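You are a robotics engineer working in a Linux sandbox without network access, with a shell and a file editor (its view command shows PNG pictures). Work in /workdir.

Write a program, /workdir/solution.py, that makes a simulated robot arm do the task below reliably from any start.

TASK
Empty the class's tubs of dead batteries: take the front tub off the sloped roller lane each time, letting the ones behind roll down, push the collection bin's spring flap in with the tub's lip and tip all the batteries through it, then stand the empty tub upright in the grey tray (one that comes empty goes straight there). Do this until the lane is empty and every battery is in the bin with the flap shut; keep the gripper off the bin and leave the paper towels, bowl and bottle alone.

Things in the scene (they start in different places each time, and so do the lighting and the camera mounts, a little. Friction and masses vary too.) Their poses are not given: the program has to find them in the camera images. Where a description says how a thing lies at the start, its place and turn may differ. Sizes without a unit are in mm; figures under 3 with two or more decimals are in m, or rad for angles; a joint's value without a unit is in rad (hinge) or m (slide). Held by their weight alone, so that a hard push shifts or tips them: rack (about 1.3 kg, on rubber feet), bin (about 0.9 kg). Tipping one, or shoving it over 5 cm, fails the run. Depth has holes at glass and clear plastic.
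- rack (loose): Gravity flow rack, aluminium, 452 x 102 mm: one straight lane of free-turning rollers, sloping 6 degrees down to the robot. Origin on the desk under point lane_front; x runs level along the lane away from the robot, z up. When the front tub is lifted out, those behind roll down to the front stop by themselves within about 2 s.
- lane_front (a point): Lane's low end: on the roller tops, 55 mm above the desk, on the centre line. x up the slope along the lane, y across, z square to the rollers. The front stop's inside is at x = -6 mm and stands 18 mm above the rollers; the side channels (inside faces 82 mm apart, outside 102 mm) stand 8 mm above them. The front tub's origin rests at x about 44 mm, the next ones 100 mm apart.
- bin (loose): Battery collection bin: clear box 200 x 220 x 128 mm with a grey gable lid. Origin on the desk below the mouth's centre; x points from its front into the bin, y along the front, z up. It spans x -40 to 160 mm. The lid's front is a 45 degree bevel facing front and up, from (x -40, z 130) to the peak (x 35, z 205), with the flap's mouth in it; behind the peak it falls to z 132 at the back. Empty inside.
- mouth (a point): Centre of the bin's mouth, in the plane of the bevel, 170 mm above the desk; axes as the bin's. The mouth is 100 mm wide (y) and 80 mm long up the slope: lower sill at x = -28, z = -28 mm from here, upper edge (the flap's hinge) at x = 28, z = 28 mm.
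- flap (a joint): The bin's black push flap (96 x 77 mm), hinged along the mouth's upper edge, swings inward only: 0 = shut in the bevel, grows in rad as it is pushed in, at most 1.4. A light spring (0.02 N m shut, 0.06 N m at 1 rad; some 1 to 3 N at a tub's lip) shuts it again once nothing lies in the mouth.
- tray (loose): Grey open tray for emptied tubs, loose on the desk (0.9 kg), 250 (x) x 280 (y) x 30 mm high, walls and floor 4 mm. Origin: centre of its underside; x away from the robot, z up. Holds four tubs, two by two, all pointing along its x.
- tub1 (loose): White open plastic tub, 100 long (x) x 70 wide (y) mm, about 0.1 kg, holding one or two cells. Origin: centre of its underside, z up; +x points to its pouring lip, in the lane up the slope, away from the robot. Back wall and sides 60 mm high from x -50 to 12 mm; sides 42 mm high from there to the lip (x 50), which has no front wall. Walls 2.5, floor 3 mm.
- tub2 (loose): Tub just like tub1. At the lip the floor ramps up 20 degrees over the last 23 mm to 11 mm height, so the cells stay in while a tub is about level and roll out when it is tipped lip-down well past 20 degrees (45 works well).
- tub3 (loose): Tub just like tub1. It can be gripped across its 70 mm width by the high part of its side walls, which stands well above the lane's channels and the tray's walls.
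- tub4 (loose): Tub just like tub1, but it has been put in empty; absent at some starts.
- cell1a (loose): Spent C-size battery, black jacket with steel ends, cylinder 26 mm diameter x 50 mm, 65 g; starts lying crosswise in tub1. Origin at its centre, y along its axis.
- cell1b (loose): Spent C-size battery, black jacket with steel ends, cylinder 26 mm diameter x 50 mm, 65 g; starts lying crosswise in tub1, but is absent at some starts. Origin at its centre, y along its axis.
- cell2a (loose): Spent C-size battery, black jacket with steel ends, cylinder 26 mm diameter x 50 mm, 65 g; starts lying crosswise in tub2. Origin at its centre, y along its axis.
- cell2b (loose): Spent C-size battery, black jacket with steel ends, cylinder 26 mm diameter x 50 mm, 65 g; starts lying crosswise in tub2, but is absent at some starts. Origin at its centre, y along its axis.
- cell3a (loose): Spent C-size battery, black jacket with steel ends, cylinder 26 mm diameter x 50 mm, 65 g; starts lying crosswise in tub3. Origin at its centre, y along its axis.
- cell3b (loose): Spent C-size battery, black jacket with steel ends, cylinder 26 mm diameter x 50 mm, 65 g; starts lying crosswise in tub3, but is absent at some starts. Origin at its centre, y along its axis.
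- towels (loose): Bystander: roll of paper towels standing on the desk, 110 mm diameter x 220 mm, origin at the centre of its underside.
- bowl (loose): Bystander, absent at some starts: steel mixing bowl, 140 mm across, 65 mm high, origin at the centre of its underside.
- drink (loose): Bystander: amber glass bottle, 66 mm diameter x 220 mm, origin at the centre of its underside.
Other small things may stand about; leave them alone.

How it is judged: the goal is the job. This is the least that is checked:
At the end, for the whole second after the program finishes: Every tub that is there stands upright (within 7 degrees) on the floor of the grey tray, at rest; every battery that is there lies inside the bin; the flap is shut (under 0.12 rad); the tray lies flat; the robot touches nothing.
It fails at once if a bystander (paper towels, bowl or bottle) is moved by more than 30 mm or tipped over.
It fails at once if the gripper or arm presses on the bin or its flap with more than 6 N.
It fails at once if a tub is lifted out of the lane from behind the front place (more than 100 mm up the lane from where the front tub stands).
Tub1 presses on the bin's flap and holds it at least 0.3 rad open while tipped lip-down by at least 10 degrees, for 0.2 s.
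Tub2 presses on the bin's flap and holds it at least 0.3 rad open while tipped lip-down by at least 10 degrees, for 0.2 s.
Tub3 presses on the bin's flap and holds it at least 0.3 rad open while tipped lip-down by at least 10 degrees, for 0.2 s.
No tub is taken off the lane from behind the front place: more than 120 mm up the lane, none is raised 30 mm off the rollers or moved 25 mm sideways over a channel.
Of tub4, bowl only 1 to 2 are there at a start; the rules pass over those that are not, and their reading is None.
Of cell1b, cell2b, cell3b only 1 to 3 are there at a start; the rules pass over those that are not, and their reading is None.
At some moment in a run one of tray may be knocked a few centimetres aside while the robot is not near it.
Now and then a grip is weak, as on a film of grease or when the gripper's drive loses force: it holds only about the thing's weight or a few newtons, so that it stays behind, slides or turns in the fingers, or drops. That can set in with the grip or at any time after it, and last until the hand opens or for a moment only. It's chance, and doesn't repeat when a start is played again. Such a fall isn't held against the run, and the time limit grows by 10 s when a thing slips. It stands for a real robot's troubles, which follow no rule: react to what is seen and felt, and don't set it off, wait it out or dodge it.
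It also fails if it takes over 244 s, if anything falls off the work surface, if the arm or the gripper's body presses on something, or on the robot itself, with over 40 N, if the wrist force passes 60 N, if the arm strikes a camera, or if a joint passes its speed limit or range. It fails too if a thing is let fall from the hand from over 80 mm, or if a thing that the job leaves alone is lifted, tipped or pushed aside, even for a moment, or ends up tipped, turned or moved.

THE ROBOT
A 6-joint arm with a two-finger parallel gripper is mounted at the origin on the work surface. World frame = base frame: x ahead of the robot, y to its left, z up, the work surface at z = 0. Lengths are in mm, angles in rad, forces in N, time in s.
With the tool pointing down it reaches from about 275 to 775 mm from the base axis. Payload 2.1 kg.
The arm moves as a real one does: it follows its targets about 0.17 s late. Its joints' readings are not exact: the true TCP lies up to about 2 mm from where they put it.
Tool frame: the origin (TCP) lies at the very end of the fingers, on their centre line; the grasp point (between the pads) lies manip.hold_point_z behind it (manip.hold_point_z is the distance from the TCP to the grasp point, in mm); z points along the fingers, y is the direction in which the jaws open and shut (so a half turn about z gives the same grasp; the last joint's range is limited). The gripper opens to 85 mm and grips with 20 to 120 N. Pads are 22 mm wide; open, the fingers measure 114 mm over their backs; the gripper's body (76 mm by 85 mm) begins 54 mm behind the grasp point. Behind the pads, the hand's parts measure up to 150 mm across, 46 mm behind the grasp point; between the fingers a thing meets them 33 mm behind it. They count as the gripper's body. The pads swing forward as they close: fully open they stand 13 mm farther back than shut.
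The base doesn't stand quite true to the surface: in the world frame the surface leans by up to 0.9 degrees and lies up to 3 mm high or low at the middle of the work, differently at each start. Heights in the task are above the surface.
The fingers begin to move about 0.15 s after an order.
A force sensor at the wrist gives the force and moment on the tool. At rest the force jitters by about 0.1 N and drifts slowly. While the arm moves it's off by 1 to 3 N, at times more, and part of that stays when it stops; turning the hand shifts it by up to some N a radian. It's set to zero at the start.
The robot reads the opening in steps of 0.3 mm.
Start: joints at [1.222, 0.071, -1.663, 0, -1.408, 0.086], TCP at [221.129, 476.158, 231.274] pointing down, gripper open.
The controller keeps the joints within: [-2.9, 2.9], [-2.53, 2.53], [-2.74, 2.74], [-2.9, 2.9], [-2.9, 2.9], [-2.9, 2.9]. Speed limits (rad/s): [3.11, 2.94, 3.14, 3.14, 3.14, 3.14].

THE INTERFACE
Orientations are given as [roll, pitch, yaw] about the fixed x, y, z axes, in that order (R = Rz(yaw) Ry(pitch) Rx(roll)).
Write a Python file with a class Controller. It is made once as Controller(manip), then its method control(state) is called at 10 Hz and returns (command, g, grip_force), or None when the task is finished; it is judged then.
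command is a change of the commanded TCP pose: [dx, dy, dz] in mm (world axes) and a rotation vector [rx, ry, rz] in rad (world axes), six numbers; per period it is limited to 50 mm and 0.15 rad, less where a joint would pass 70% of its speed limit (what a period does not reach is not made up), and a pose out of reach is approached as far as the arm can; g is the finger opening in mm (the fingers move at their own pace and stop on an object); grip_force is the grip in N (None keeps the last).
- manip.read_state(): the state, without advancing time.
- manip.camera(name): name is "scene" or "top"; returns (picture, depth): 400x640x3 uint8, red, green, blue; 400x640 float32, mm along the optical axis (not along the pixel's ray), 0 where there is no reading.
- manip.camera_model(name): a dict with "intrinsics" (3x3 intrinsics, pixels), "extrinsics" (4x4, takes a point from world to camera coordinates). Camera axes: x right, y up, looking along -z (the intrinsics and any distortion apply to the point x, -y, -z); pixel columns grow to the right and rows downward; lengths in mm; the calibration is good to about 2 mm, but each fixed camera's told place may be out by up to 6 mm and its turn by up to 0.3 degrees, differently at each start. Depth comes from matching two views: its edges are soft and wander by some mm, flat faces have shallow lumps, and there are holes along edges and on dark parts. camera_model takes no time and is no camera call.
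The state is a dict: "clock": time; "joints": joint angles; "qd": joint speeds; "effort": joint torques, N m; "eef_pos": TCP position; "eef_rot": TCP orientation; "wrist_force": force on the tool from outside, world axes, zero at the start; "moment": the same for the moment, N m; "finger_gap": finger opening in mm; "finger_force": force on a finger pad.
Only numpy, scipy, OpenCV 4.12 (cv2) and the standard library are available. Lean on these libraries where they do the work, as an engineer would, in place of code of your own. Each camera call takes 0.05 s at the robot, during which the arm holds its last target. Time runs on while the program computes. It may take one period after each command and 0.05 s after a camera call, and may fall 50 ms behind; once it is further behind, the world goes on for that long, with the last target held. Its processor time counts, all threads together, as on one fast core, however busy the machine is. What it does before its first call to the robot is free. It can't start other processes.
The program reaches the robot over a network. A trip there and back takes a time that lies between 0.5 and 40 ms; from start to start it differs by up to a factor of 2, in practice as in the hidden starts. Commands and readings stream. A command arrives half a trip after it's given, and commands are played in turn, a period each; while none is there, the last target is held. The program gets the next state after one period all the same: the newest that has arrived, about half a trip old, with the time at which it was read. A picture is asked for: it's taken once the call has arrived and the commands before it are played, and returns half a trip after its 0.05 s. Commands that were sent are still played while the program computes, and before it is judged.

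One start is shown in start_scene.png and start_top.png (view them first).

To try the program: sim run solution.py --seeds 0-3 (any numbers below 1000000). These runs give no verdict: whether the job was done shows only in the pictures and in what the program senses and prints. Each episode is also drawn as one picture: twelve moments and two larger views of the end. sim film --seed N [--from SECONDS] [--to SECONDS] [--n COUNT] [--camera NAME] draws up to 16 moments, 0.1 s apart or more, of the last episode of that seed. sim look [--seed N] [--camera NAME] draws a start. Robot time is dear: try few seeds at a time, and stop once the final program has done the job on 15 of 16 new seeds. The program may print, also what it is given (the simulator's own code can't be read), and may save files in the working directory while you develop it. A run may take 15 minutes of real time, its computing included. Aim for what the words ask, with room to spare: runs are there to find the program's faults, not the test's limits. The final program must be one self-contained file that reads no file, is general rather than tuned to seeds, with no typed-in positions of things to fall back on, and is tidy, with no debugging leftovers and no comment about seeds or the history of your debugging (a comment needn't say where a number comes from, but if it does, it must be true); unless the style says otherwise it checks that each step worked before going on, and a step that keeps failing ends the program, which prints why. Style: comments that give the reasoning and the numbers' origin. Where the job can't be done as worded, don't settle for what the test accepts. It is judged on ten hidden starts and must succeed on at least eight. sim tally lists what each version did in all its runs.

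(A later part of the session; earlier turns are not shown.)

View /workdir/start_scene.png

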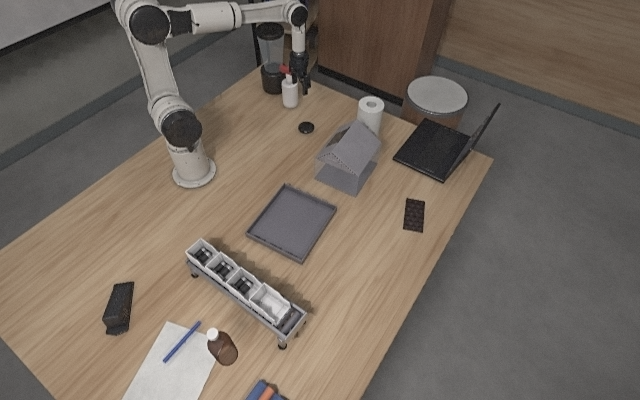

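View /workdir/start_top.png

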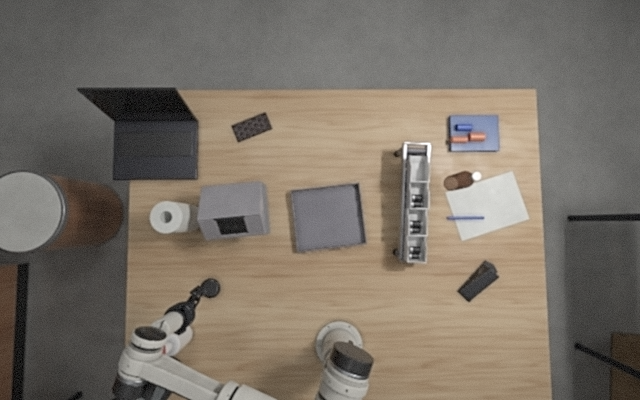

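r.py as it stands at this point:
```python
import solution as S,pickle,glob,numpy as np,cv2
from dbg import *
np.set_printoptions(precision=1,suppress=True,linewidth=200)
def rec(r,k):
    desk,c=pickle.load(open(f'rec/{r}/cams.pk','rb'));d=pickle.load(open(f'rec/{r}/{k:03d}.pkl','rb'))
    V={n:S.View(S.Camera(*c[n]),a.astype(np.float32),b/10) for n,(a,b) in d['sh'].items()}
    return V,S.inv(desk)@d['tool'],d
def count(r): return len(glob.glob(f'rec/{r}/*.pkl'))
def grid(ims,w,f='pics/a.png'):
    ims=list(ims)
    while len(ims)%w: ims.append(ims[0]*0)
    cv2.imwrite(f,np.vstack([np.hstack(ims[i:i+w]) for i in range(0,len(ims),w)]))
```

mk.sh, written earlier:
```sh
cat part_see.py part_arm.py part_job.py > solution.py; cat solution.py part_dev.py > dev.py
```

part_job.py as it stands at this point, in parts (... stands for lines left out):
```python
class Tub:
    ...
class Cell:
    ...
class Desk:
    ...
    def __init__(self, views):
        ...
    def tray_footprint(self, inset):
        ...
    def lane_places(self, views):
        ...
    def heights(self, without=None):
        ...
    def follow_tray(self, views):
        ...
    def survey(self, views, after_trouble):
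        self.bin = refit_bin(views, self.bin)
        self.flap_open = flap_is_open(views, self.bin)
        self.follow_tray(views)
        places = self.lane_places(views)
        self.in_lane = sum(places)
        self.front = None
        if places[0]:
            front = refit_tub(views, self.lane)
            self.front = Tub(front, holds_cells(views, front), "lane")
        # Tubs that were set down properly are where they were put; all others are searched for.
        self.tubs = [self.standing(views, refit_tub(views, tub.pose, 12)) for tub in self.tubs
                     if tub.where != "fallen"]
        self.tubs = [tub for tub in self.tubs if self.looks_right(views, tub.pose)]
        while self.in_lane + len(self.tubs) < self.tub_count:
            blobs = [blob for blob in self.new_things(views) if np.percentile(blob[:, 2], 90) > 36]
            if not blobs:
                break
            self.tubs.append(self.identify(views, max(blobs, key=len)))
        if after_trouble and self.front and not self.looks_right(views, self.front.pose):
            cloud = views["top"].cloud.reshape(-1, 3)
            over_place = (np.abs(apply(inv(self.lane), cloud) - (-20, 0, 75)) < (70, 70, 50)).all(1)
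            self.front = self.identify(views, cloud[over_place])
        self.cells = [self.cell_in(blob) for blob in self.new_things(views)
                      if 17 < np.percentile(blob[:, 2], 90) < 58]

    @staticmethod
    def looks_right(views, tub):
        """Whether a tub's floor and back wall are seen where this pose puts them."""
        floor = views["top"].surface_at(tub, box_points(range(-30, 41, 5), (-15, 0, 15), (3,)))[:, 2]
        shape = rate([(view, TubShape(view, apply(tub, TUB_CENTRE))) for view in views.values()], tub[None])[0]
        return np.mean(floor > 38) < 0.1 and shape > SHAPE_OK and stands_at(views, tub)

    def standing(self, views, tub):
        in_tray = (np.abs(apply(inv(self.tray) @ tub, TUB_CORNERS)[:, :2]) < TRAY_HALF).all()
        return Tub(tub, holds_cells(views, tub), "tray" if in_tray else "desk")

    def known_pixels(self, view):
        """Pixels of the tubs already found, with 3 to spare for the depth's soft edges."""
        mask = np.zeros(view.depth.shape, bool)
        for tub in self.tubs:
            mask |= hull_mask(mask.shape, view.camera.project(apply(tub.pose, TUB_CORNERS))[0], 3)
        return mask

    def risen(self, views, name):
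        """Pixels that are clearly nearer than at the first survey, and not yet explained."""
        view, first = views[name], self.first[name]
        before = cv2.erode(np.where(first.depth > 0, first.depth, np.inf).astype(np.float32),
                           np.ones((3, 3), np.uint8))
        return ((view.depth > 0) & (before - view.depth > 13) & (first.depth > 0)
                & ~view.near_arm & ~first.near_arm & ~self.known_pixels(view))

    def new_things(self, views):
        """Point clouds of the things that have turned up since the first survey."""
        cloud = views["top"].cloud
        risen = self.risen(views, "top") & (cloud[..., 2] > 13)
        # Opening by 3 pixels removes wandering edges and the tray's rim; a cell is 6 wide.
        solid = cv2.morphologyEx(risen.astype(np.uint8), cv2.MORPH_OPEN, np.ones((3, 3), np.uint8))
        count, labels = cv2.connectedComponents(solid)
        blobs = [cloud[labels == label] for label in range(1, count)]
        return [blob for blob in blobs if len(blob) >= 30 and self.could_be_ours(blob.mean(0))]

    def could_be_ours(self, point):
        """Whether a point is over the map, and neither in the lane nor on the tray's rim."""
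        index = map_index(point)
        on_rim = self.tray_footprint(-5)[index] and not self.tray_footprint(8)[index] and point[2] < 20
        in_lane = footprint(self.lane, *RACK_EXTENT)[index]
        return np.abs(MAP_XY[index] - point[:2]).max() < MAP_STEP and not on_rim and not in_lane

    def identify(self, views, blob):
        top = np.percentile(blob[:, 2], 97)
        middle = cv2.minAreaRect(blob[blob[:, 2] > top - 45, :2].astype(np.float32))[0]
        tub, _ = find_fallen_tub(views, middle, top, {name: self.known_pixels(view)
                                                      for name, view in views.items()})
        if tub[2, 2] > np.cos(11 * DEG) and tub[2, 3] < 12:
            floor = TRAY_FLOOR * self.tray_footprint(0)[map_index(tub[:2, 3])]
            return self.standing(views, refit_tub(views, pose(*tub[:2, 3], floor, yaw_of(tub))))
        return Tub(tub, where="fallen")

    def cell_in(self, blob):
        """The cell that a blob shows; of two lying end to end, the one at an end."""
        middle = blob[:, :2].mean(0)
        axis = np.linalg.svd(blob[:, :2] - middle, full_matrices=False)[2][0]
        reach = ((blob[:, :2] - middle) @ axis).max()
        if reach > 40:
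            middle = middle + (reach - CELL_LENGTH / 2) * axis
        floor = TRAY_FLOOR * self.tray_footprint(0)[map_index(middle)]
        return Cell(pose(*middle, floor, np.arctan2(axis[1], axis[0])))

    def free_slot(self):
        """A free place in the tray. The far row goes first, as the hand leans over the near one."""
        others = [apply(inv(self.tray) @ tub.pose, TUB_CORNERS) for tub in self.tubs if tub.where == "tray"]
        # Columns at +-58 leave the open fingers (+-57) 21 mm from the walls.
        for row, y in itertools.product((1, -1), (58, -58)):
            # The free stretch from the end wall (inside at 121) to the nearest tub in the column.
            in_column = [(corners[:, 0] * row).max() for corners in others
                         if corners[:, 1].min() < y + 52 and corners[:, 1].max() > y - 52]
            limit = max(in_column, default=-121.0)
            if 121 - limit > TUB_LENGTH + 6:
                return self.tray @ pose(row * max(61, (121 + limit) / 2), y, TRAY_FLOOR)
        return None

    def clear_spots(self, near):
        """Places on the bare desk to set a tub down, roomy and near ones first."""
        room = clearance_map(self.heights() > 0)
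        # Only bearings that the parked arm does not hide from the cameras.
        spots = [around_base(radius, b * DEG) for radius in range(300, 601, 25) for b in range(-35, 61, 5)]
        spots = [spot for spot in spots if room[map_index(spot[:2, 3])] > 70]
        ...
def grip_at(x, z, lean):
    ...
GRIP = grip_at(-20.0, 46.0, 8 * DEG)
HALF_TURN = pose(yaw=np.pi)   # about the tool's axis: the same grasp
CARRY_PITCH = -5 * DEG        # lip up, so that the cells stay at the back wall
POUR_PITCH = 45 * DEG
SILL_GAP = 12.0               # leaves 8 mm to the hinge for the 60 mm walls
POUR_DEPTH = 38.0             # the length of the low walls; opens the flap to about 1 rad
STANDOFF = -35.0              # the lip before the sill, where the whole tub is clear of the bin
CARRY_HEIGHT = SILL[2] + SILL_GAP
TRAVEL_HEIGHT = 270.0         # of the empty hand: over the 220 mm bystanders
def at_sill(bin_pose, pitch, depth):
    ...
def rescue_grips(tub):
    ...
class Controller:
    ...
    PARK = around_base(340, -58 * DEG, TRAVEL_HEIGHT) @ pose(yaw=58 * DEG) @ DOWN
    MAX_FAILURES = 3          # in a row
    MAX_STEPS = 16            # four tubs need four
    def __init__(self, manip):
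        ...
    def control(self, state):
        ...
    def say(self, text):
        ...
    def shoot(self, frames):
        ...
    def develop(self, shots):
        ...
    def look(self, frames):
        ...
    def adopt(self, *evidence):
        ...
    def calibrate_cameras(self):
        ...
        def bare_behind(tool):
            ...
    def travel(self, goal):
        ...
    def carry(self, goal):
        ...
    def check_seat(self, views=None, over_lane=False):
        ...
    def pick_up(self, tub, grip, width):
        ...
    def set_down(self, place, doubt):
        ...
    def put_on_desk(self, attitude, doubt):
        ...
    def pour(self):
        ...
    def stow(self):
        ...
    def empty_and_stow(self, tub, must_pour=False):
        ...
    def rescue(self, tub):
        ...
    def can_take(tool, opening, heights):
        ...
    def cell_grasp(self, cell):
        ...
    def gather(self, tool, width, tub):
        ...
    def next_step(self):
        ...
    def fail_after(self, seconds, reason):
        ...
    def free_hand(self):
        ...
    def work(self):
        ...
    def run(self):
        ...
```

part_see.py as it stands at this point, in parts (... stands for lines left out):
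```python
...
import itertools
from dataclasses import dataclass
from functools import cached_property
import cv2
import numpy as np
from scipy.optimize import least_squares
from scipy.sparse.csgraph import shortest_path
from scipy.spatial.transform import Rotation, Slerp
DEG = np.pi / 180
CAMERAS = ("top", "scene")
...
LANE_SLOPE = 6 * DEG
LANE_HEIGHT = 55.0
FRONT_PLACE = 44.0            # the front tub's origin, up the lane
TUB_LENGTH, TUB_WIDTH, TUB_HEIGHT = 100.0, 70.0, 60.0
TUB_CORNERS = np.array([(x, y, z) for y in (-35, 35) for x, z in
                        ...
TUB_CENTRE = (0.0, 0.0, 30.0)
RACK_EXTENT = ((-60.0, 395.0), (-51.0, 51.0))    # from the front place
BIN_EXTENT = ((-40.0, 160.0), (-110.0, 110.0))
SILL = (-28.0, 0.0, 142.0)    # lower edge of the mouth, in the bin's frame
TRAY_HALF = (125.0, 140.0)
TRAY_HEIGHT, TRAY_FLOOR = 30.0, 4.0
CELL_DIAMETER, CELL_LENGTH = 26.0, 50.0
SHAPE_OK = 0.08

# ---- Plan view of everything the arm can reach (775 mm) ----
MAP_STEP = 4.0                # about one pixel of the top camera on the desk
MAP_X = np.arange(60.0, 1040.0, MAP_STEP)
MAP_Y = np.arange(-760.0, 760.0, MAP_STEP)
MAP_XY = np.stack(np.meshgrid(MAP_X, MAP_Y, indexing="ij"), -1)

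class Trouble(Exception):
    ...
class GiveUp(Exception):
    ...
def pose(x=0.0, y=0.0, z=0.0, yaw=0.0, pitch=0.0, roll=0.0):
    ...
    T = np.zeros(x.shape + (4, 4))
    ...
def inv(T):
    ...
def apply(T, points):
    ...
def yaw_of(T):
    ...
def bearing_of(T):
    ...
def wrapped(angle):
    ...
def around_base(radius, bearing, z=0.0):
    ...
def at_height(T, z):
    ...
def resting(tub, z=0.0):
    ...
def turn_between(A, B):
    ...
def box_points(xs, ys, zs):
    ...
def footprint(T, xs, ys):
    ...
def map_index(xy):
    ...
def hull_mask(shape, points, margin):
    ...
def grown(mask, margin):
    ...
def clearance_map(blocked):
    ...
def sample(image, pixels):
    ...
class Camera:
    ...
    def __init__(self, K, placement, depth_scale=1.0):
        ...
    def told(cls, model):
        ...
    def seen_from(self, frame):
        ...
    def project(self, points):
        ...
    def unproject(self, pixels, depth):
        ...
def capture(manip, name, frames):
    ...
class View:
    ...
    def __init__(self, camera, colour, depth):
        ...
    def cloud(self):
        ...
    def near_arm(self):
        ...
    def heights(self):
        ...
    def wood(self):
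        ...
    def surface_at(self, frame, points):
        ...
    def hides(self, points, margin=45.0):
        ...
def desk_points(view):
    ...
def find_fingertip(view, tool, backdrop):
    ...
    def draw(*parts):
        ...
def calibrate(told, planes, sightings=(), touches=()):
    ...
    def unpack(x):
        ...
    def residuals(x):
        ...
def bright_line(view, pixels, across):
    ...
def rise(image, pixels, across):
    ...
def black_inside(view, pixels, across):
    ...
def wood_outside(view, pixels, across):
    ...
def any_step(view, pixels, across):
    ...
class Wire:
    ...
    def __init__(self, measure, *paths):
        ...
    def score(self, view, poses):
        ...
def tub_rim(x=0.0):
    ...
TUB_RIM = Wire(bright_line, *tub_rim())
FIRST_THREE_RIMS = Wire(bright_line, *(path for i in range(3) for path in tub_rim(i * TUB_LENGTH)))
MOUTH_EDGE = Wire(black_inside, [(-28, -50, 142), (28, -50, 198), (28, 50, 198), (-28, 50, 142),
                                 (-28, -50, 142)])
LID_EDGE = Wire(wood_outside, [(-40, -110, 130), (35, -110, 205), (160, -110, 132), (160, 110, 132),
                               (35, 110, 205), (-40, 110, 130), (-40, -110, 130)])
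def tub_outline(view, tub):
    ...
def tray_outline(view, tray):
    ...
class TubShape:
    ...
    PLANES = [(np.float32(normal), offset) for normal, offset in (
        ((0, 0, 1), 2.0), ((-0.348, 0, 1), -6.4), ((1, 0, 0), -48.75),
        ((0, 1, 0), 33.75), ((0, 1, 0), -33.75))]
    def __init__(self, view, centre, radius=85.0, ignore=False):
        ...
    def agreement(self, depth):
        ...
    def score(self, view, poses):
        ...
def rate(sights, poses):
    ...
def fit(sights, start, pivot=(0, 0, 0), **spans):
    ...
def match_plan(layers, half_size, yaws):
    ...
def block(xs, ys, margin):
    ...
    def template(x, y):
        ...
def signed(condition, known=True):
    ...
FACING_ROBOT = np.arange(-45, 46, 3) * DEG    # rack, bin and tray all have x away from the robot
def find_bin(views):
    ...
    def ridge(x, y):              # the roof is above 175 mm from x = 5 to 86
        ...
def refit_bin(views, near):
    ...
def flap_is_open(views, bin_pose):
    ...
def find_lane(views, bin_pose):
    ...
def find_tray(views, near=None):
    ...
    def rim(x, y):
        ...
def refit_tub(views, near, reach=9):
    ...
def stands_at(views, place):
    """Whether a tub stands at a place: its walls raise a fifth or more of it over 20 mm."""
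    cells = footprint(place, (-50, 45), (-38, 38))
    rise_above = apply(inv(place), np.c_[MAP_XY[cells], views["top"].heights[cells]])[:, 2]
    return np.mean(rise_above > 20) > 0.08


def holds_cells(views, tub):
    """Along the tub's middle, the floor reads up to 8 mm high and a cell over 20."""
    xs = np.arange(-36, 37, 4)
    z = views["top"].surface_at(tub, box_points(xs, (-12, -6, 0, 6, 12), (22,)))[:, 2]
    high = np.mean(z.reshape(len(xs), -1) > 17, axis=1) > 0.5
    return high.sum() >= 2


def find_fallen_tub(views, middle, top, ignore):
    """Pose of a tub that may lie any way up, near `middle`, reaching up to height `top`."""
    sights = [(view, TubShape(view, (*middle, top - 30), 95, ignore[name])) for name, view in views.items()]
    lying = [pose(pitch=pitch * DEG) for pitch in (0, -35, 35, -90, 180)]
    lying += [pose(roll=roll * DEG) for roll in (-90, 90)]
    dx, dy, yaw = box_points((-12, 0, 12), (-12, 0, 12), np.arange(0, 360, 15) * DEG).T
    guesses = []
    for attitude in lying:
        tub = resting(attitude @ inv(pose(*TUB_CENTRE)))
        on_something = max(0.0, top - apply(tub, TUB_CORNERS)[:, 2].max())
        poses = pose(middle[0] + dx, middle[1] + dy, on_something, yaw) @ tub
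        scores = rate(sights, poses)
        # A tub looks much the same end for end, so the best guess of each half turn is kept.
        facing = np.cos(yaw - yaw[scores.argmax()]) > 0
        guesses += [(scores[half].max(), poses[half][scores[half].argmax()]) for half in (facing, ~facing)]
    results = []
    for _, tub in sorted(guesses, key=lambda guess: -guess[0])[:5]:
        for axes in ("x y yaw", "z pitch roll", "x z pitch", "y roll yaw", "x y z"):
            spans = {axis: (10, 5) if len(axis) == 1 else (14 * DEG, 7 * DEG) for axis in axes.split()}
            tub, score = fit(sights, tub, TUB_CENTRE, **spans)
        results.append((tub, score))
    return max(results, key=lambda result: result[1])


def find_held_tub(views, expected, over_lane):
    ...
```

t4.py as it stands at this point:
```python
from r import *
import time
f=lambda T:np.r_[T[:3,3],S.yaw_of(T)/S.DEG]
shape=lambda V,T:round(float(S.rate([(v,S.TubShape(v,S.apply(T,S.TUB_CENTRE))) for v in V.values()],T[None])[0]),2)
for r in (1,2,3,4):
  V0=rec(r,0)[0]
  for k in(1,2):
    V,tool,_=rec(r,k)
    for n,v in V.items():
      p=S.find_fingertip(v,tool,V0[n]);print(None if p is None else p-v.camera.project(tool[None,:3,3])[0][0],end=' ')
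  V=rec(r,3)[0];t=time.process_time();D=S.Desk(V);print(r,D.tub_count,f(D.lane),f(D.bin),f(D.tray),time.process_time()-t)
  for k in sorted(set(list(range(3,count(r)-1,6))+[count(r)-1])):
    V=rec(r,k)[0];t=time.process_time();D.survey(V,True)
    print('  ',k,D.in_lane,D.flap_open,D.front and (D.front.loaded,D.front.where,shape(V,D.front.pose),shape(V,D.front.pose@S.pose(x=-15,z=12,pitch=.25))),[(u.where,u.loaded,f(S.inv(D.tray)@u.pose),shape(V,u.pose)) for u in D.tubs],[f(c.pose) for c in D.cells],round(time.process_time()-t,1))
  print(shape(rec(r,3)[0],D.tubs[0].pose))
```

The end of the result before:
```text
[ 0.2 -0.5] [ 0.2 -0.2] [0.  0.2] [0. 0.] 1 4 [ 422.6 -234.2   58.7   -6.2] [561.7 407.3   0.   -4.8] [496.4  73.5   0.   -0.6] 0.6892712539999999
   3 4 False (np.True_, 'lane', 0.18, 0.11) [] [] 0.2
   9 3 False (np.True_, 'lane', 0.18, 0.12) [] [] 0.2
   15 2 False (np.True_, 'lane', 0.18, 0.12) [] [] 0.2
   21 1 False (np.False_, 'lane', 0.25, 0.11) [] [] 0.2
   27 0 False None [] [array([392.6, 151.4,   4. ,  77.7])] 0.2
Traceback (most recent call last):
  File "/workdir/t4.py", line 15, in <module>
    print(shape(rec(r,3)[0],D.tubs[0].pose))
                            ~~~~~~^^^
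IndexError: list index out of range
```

```bash
cd /workdir; cat > v8.py <<'E'
from r import *
ims=[]
for r,k in((1,27),(2,15),(3,27),(4,9)):
  D=S.Desk(rec(r,3)[0]);V=rec(r,k)[0];D.follow_tray(V);v=V['top']
  print([(len(b),np.percentile(b[:,2],[50,90,97,100])) for b in D.new_things(V)])
  ims.append(overlay(S,v,[],D.tray[:3,3],48,5))
  m=D.risen(V,'top');v.colour=cv2.applyColorMap(np.clip(v.cloud[...,2]*4,0,255).astype(np.uint8),cv2.COLORMAP_TURBO)[...,::-1]
  ims.append(overlay(S,v,[],D.tray[:3,3],48,5));v.colour[~m]=0
  ims.append(overlay(S,v,[],D.tray[:3,3],48,5))
grid(ims,3)
E
python3 v8.py
```

View /workdir/pics/a.png

```text
[(35, array([25.5, 30.9, 33.1, 33.6]))]
[]
[(62, array([29.6, 36.9, 38.5, 39.8])), (44, array([32.1, 37.9, 39.1, 40.6])), (37, array([26.8, 30.6, 33.4, 34. ])), (183, array([28.6, 37.1, 39.7, 41.5])), (100, array([24.1, 32.4, 34.4, 36.3]))]
[]
```

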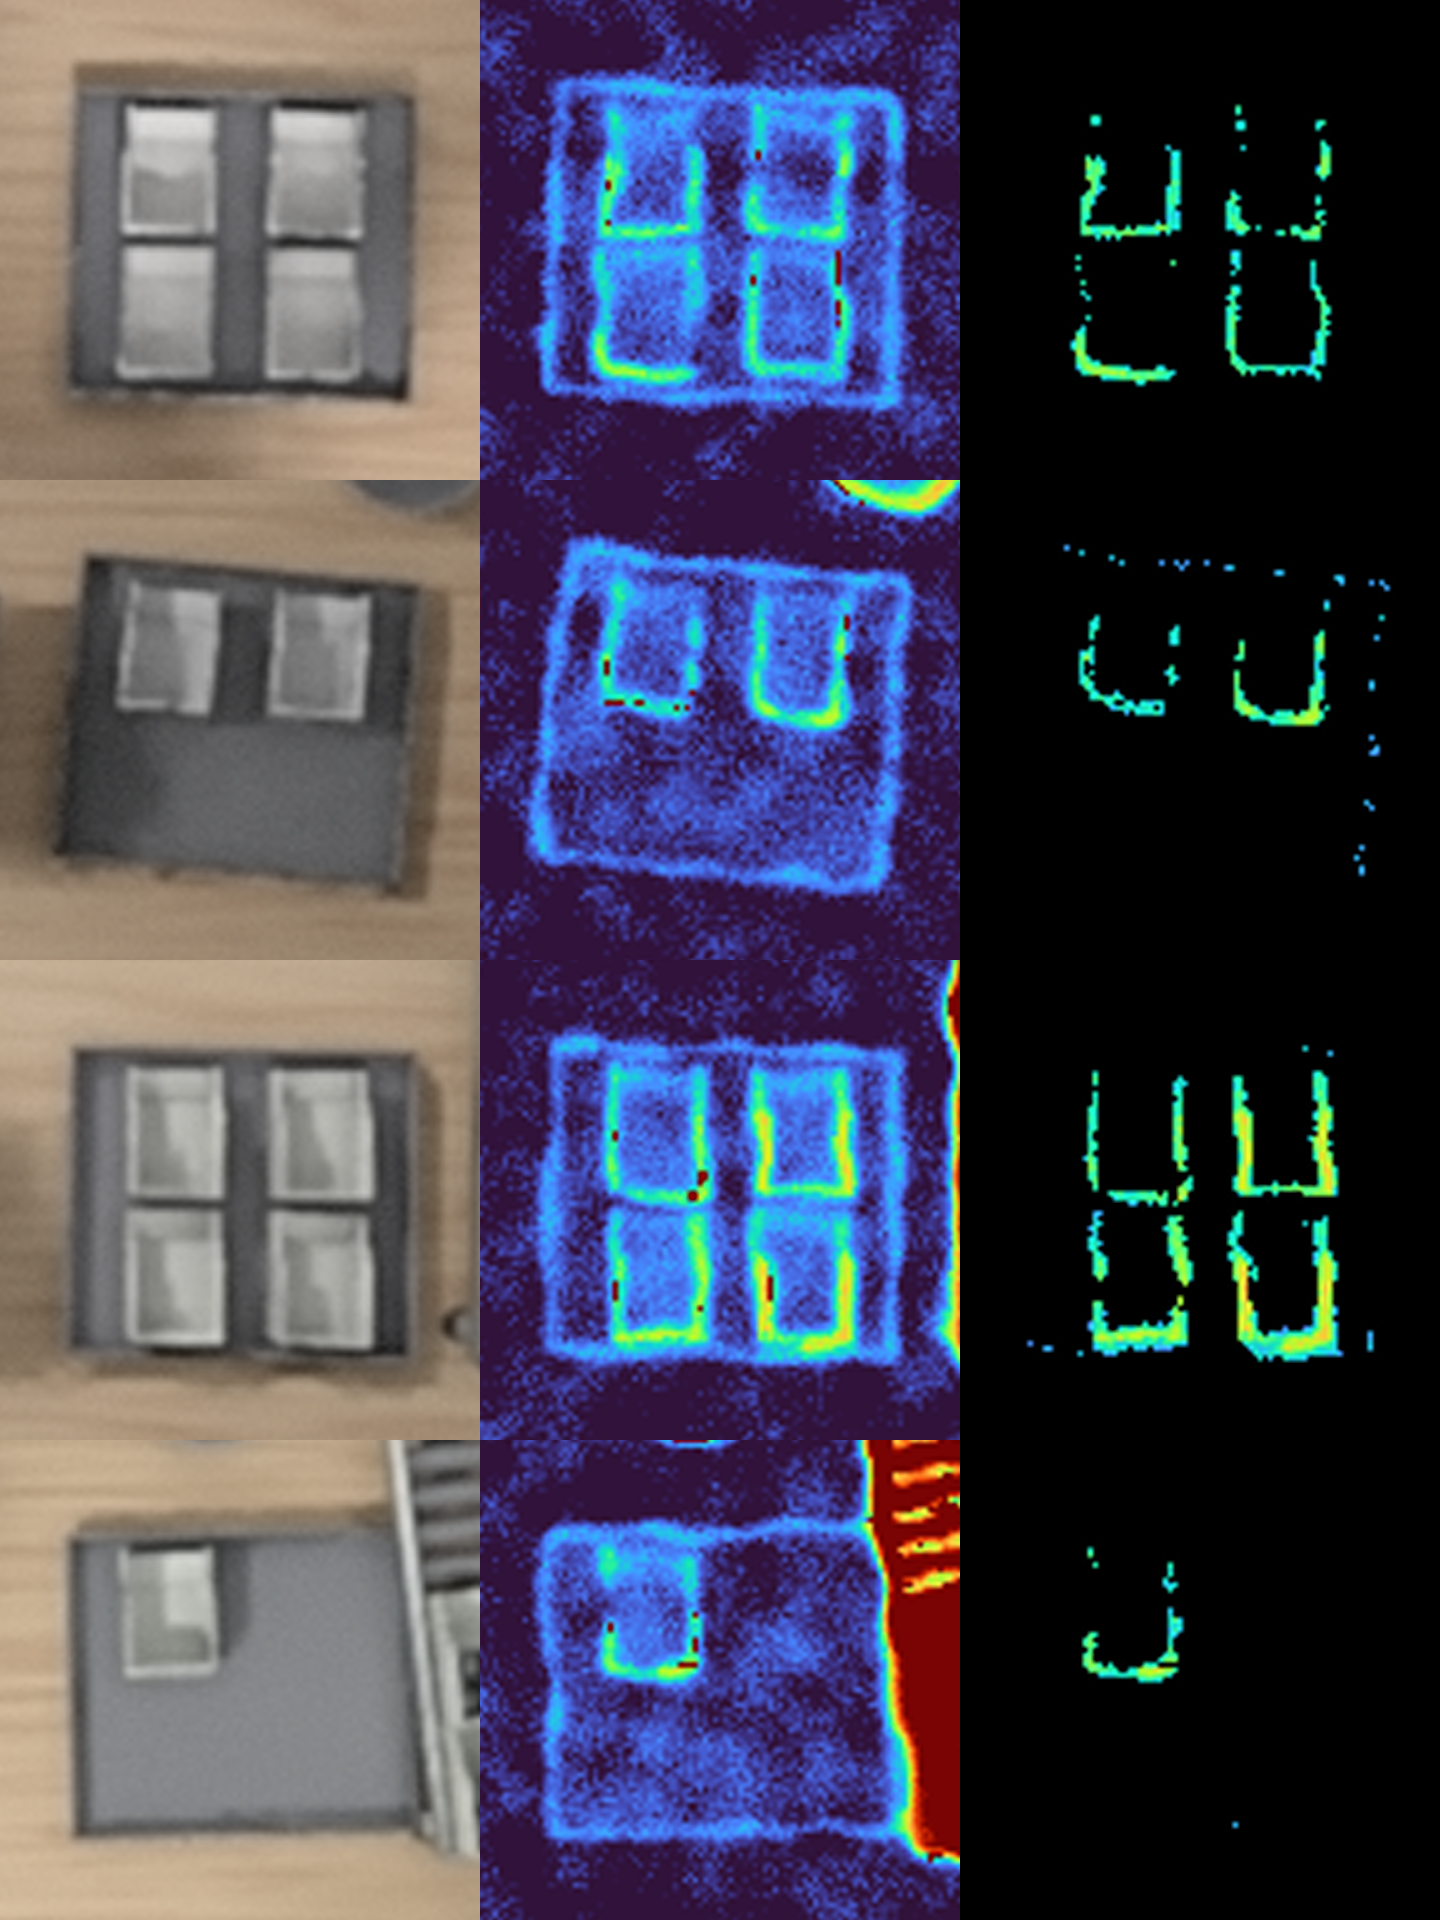

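```bash
cd /workdir; python3 - <<'E'
s=open('part_job.py').read()
a=s.index("        while self.in_lane + len(self.tubs) < self.tub_count:");b=s.index("    def standing(")
s=s[:a]+'''        while self.in_lane + len(self.tubs) < self.tub_count:
            tub = self.find_stray_tub(views)
            if tub is None:
                break
            self.tubs.append(tub)
        if after_trouble and self.front and not looks_right(views, self.front.pose):
            cloud = views["top"].cloud.reshape(-1, 3)
            over_place = (np.abs(apply(inv(self.lane), cloud) - (-20, 0, 70)) < (70, 70, 55)).all(1)
            self.front = self.identify(views, cloud[over_place]) or self.front
        self.cells = self.find_cells(views)

'''+s[b:]
s=s.replace("self.looks_right","looks_right")
a=s.index("    def risen(");b=s.index("    def free_slot")
s=s[:a]+'''    def risen(self, views, name):
        """Pixels off the rack that are clearly nearer than at first, and not yet explained."""
        view, first = views[name], self.first[name]
        # The nearest of each pixel's neighbours allows for edges that wander.
        before = cv2.erode(np.where(first.depth > 0, first.depth, 1e5).astype(np.float32),
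                           np.ones((3, 3), np.uint8))
        open_desk = ~footprint(self.lane, *RACK_EXTENT)
        open_desk[[0, -1]] = open_desk[:, [0, -1]] = False      # what is off the map lands here
        return ((view.depth > 0) & (before - view.depth > 11) & open_desk[map_index(view.cloud)]
                & ~view.near_arm & ~first.near_arm & ~self.known_pixels(view))

    def find_stray_tub(self, views):
        """Look for a tub where new points are thickest above the height of a lying cell.

        Both cameras are needed: from straight above, thin walls hardly show in the depth.
        """
        points = np.vstack([view.cloud[self.risen(views, name) & (view.cloud[..., 2] > 28)]
                            for name, view in views.items()])
        counts = np.zeros(MAP_XY.shape[:2], np.float32)
        np.add.at(counts, map_index(points), 1)
        density = cv2.GaussianBlur(counts, (0, 0), 25 / MAP_STEP)
        peak = MAP_XY[np.unravel_index(density.argmax(), density.shape)]
        points = points[np.linalg.norm(points[:, :2] - peak, axis=1) < 85]
        return self.identify(views, points) if len(points) > 30 else None

    def identify(self, views, points):
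        """The tub that these points belong to, or None if no tub fits them."""
        middle = np.percentile(points[:, :2], (5, 95), axis=0).mean(0)
        known = {name: self.known_pixels(view) for name, view in views.items()}
        tub, score = find_fallen_tub(views, middle, np.percentile(points[:, 2], 97), known)
        if score < TUB_SHAPE_SCORE:
            return None
        if tub[2, 2] > np.cos(11 * DEG) and tub[2, 3] < 12:
            level = pose(*tub[:2, 3], self.floor_at(tub[:2, 3]), yaw_of(tub))
            return self.standing(views, refit_tub(views, level))
        return Tub(tub, where="fallen")

    def floor_at(self, xy):
        return TRAY_FLOOR * self.tray_footprint(0)[map_index(xy)]

    def find_cells(self, views):
        cloud = views["top"].cloud
        risen = self.risen(views, "top") & (cloud[..., 2] > 14) & (cloud[..., 2] < 60)
        # A cell covers 6 by 12 pixels. Opening by 3 removes wandering edges and the tray's rim.
        solid = cv2.morphologyEx(risen.astype(np.uint8), cv2.MORPH_OPEN, np.ones((3, 3), np.uint8))
        count, labels = cv2.connectedComponents(solid)
        cells = []
        for blob in (cloud[labels == label] for label in range(1, count)):
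            if len(blob) < 28 or np.percentile(blob[:, 2], 80) < 20:
                continue
            middle = blob[:, :2].mean(0)
            axis = np.linalg.svd(blob[:, :2] - middle, full_matrices=False)[2][0]
            reach = ((blob[:, :2] - middle) @ axis).max()
            if reach > 40:        # two lying end to end: take the one at this end
                middle = middle + (reach - CELL_LENGTH / 2) * axis
            cells.append(Cell(pose(*middle, self.floor_at(middle), np.arctan2(axis[1], axis[0]))))
        return cells

'''+s[b:]
open('part_job.py','w').write(s)
s=open('part_see.py').read()
s=s.replace("SHAPE_OK = 0.08\n","")
s=s.replace('''def holds_cells''','''TUB_SHAPE_SCORE = 0.03


def looks_right(views, tub):
    """Whether a tub is seen standing as this pose says, with nothing lying on top of it."""
    floor = views["top"].surface_at(tub, box_points(range(-30, 41, 5), (-15, 0, 15), (3,)))[:, 2]
    shapes = [(view, TubShape(view, apply(tub, TUB_CENTRE))) for view in views.values()]
    return np.mean(floor > 38) < 0.1 and rate(shapes, tub[None])[0] > TUB_SHAPE_SCORE


def holds_cells''')
s=s.replace("box_points((-12, 0, 12), (-12, 0, 12), np.arange","box_points(range(-24, 25, 12), range(-24, 25, 12), np.arange")
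open('part_see.py','w').write(s)
E
sh mk.sh; sed -i 's/for r in (1,2,3,4)/for r in (1,2,3,4,0)/' t4.py; python3 t4.py
```

```text
[ 0.2 -0.5] [ 0.2 -0.2] [0.  0.2] [0. 0.] 1 4 [ 422.6 -234.2   58.7   -6.2] [561.7 407.3   0.   -4.8] [496.4  73.5   0.   -0.6] 0.6926333549999999
   3 4 False (np.True_, 'lane', 0.18, 0.11) [] [] 0.2
   9 3 False (np.True_, 'lane', 0.18, 0.12) [('tray', np.False_, array([56.1, 58.9,  4. , -0.3]), 0.2)] [] 2.7
   15 2 False (np.True_, 'lane', 0.18, 0.12) [('tray', np.False_, array([56.1, 58.9,  4. , -0.3]), 0.2), ('tray', np.False_, array([ 56.6, -57.7,   4. ,  -1.8]), 0.17)] [] 2.9
   21 1 False (np.False_, 'lane', 0.25, 0.11) [('tray', np.False_, array([54.8, 59.5,  4. , -0.4]), 0.19), ('tray', np.False_, array([ 56.1, -57.1,   4. ,  -0.6]), 0.17), ('tray', np.False_, array([-56.6,  58.5,   4. ,   0.6]), 0.18)] [] 2.6
   27 0 False None [('tray', np.False_, array([53.7, 58.7,  4. ,  0.1]), 0.19), ('tray', np.False_, array([ 54.6, -57.1,   4. ,  -1.6]), 0.17), ('tray', np.False_, array([-57.3,  58.1,   4. ,   0.6]), 0.17), ('tray', np.False_, array([-56.3, -58. ,   4. ,   0.8]), 0.16)] [] 2.6
-0.05
[0.  0.2] [ 0.  -0.2] [-0.2  0. ] [0. 0.] 2 4 [ 431.4 -321.8   59.2   -5.4] [504.6 409.8   0.   -6.5] [520.5 102.1   0.   -4.9] 0.6646108399999999
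   3 4 False (np.True_, 'lane', 0.22, 0.14) [] [] 0.2
   9 3 False (False, 'fallen', 0.23, 0.14) [('tray', np.False_, array([52. , 62.5,  4. , -0.2]), 0.17)] [] 5.8
   15 2 False (False, 'fallen', 0.23, 0.22) [('tray', np.False_, array([52. , 62.5,  4. , -0.2]), 0.16), ('fallen', False, array([ 66.1, -63.3,  -1. ,   4.3]), 0.18)] [] 6.2
   21 1 False (np.False_, 'lane', 0.29, 0.12) [('tray', np.False_, array([51.6, 62.9,  4. , -0.2]), 0.16), ('tray', np.False_, array([ 57.2, -56.3,   4. ,   0.3]), 0.15), ('tray', np.False_, array([-57. ,  59.3,   4. ,  -0.8]), 0.17)] [] 5.6
   27 0 False None [('tray', np.False_, array([51.6, 62.5,  4. , -0.2]), 0.17), ('tray', np.False_, array([ 57.2, -56.7,   4. ,   0.1]), 0.16), ('tray', np.False_, array([-57. ,  58.9,   4. ,  -0.8]), 0.17), ('tray', np.False_, array([-56. , -56.7,   4. ,   0.5]), 0.18)] [] 2.7
-0.05
[0.2 0. ] [-0.2  0. ] [-0.2 -0.2] [0. 0.] 3 4 [ 389.4 -318.5   59.6    1.1] [439.5 286.1   0.   -3.8] [500.8 -87.2   0.    0.6] 0.6611748079999984
   3 4 False (False, 'fallen', 0.23, 0.16) [] [] 3.1
   9 3 False (np.True_, 'lane', 0.2, 0.15) [('tray', np.False_, array([56.1, 59.2,  4. ,  0.5]), 0.18)] [] 2.7
   15 2 False (False, 'fallen', 0.22, 0.18) [('tray', np.False_, array([56. , 59. ,  4. ,  0.7]), 0.17), ('tray', np.False_, array([ 56.8, -56.9,   4. ,   0.7]), 0.17)] [] 5.7
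   21 1 False (False, 'fallen', 0.29, 0.14) [('tray', np.False_, array([56.1, 59.2,  4. , -0.3]), 0.17), ('tray', np.False_, array([ 56.2, -56.7,   4. ,   0.8]), 0.17), ('tray', np.False_, array([-57.2,  59. ,   4. ,   0.6]), 0.15)] [] 5.8
   27 0 False None [('tray', np.False_, array([56.5, 59.2,  4. , -0.7]), 0.16), ('tray', np.False_, array([ 55.5, -56.7,   4. ,   0.4]), 0.18), ('tray', np.False_, array([-57.2,  59.8,   4. ,   0.2]), 0.16), ('tray', np.False_, array([-58.1, -56.3,   4. ,  -0.5]), 0.16)] [] 3.0
-0.05
[ 0. -0.] [0. 0.] [ 0.  -0.2] [0. 0.] 4 3 [ 487.2 -204.5   59.3    6.5] [559.5 391.    0.    1. ] [600.8  22.1   0.    0.6] 0.6753110679999992
   3 3 False (np.True_, 'lane', 0.2, 0.15) [] [] 0.2
   9 2 False (np.True_, 'lane', 0.21, 0.17) [('tray', np.False_, array([55.6, 59.4,  4. ,  1.1]), 0.16)] [] 3.0
   15 1 False (np.True_, 'lane', 0.24, 0.17) [('tray', np.False_, array([55.8, 59.9,  4. ,  1.2]), 0.16), ('tray', np.False_, array([ 56.2, -55.7,   4. ,   0.8]), 0.16)] [] 3.1
   21 0 False None [('tray', np.False_, array([55.8, 59.9,  4. ,  0.7]), 0.16), ('tray', np.False_, array([ 56.3, -55.7,   4. ,   0.8]), 0.17), ('tray', np.False_, array([-57.7,  59.4,   4. ,   0.6]), 0.16)] [] 2.8
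   22 0 False None [('tray', np.False_, array([55.8, 59.9,  4. ,  0.7]), 0.17), ('tray', np.False_, array([ 56.3, -55.7,   4. ,   0.8]), 0.15), ('tray', np.False_, array([-57.7,  59.4,   4. ,   0.6]), 0.16)] [] 0.2
-0.07
[ 1.5 -1.5] [0.5 0. ] [ 1.2 -0.8] [0. 0.] 0 4 [ 360.6 -302.3   59.2   -7. ] [459.4 387.7   0.    7.2] [418.2  90.8   0.   -6.8] 0.6644383429999863
   3 4 False (False, 'fallen', 0.22, 0.16) [] [] 3.2
   9 3 False (np.True_, 'lane', 0.17, 0.1) [('tray', np.False_, array([54.2, 68.5,  4. , -0.2]), 0.16)] [] 2.8
   15 2 False (False, 'fallen', 0.22, 0.16) [('tray', np.False_, array([54.4, 67.9,  4. , -1.6]), 0.18), ('tray', np.False_, array([ 58.3, -57.4,   4. ,   0.6]), 0.16)] [] 6.2
   21 1 False (np.False_, 'lane', 0.24, 0.07) [('tray', np.False_, array([55.4, 68.5,  4. ,  0. ]), 0.16), ('tray', np.False_, array([ 57.7, -58. ,   4. ,   0.1]), 0.15), ('tray', np.False_, array([-57.7,  59.2,   4. ,   2.2]), 0.15)] [] 2.8
   27 0 False None [('tray', np.False_, array([55.4, 67.7,  4. ,  0. ]), 0.17), ('tray', np.False_, array([ 57.7, -58.7,   4. ,   0.1]), 0.17), ('tray', np.False_, array([-57.6,  58.5,   4. ,   2.5]), 0.15), ('tray', np.False_, array([-56.7, -57.8,   4. ,   0.1]), 0.14)] [] 2.9
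-0.03
```

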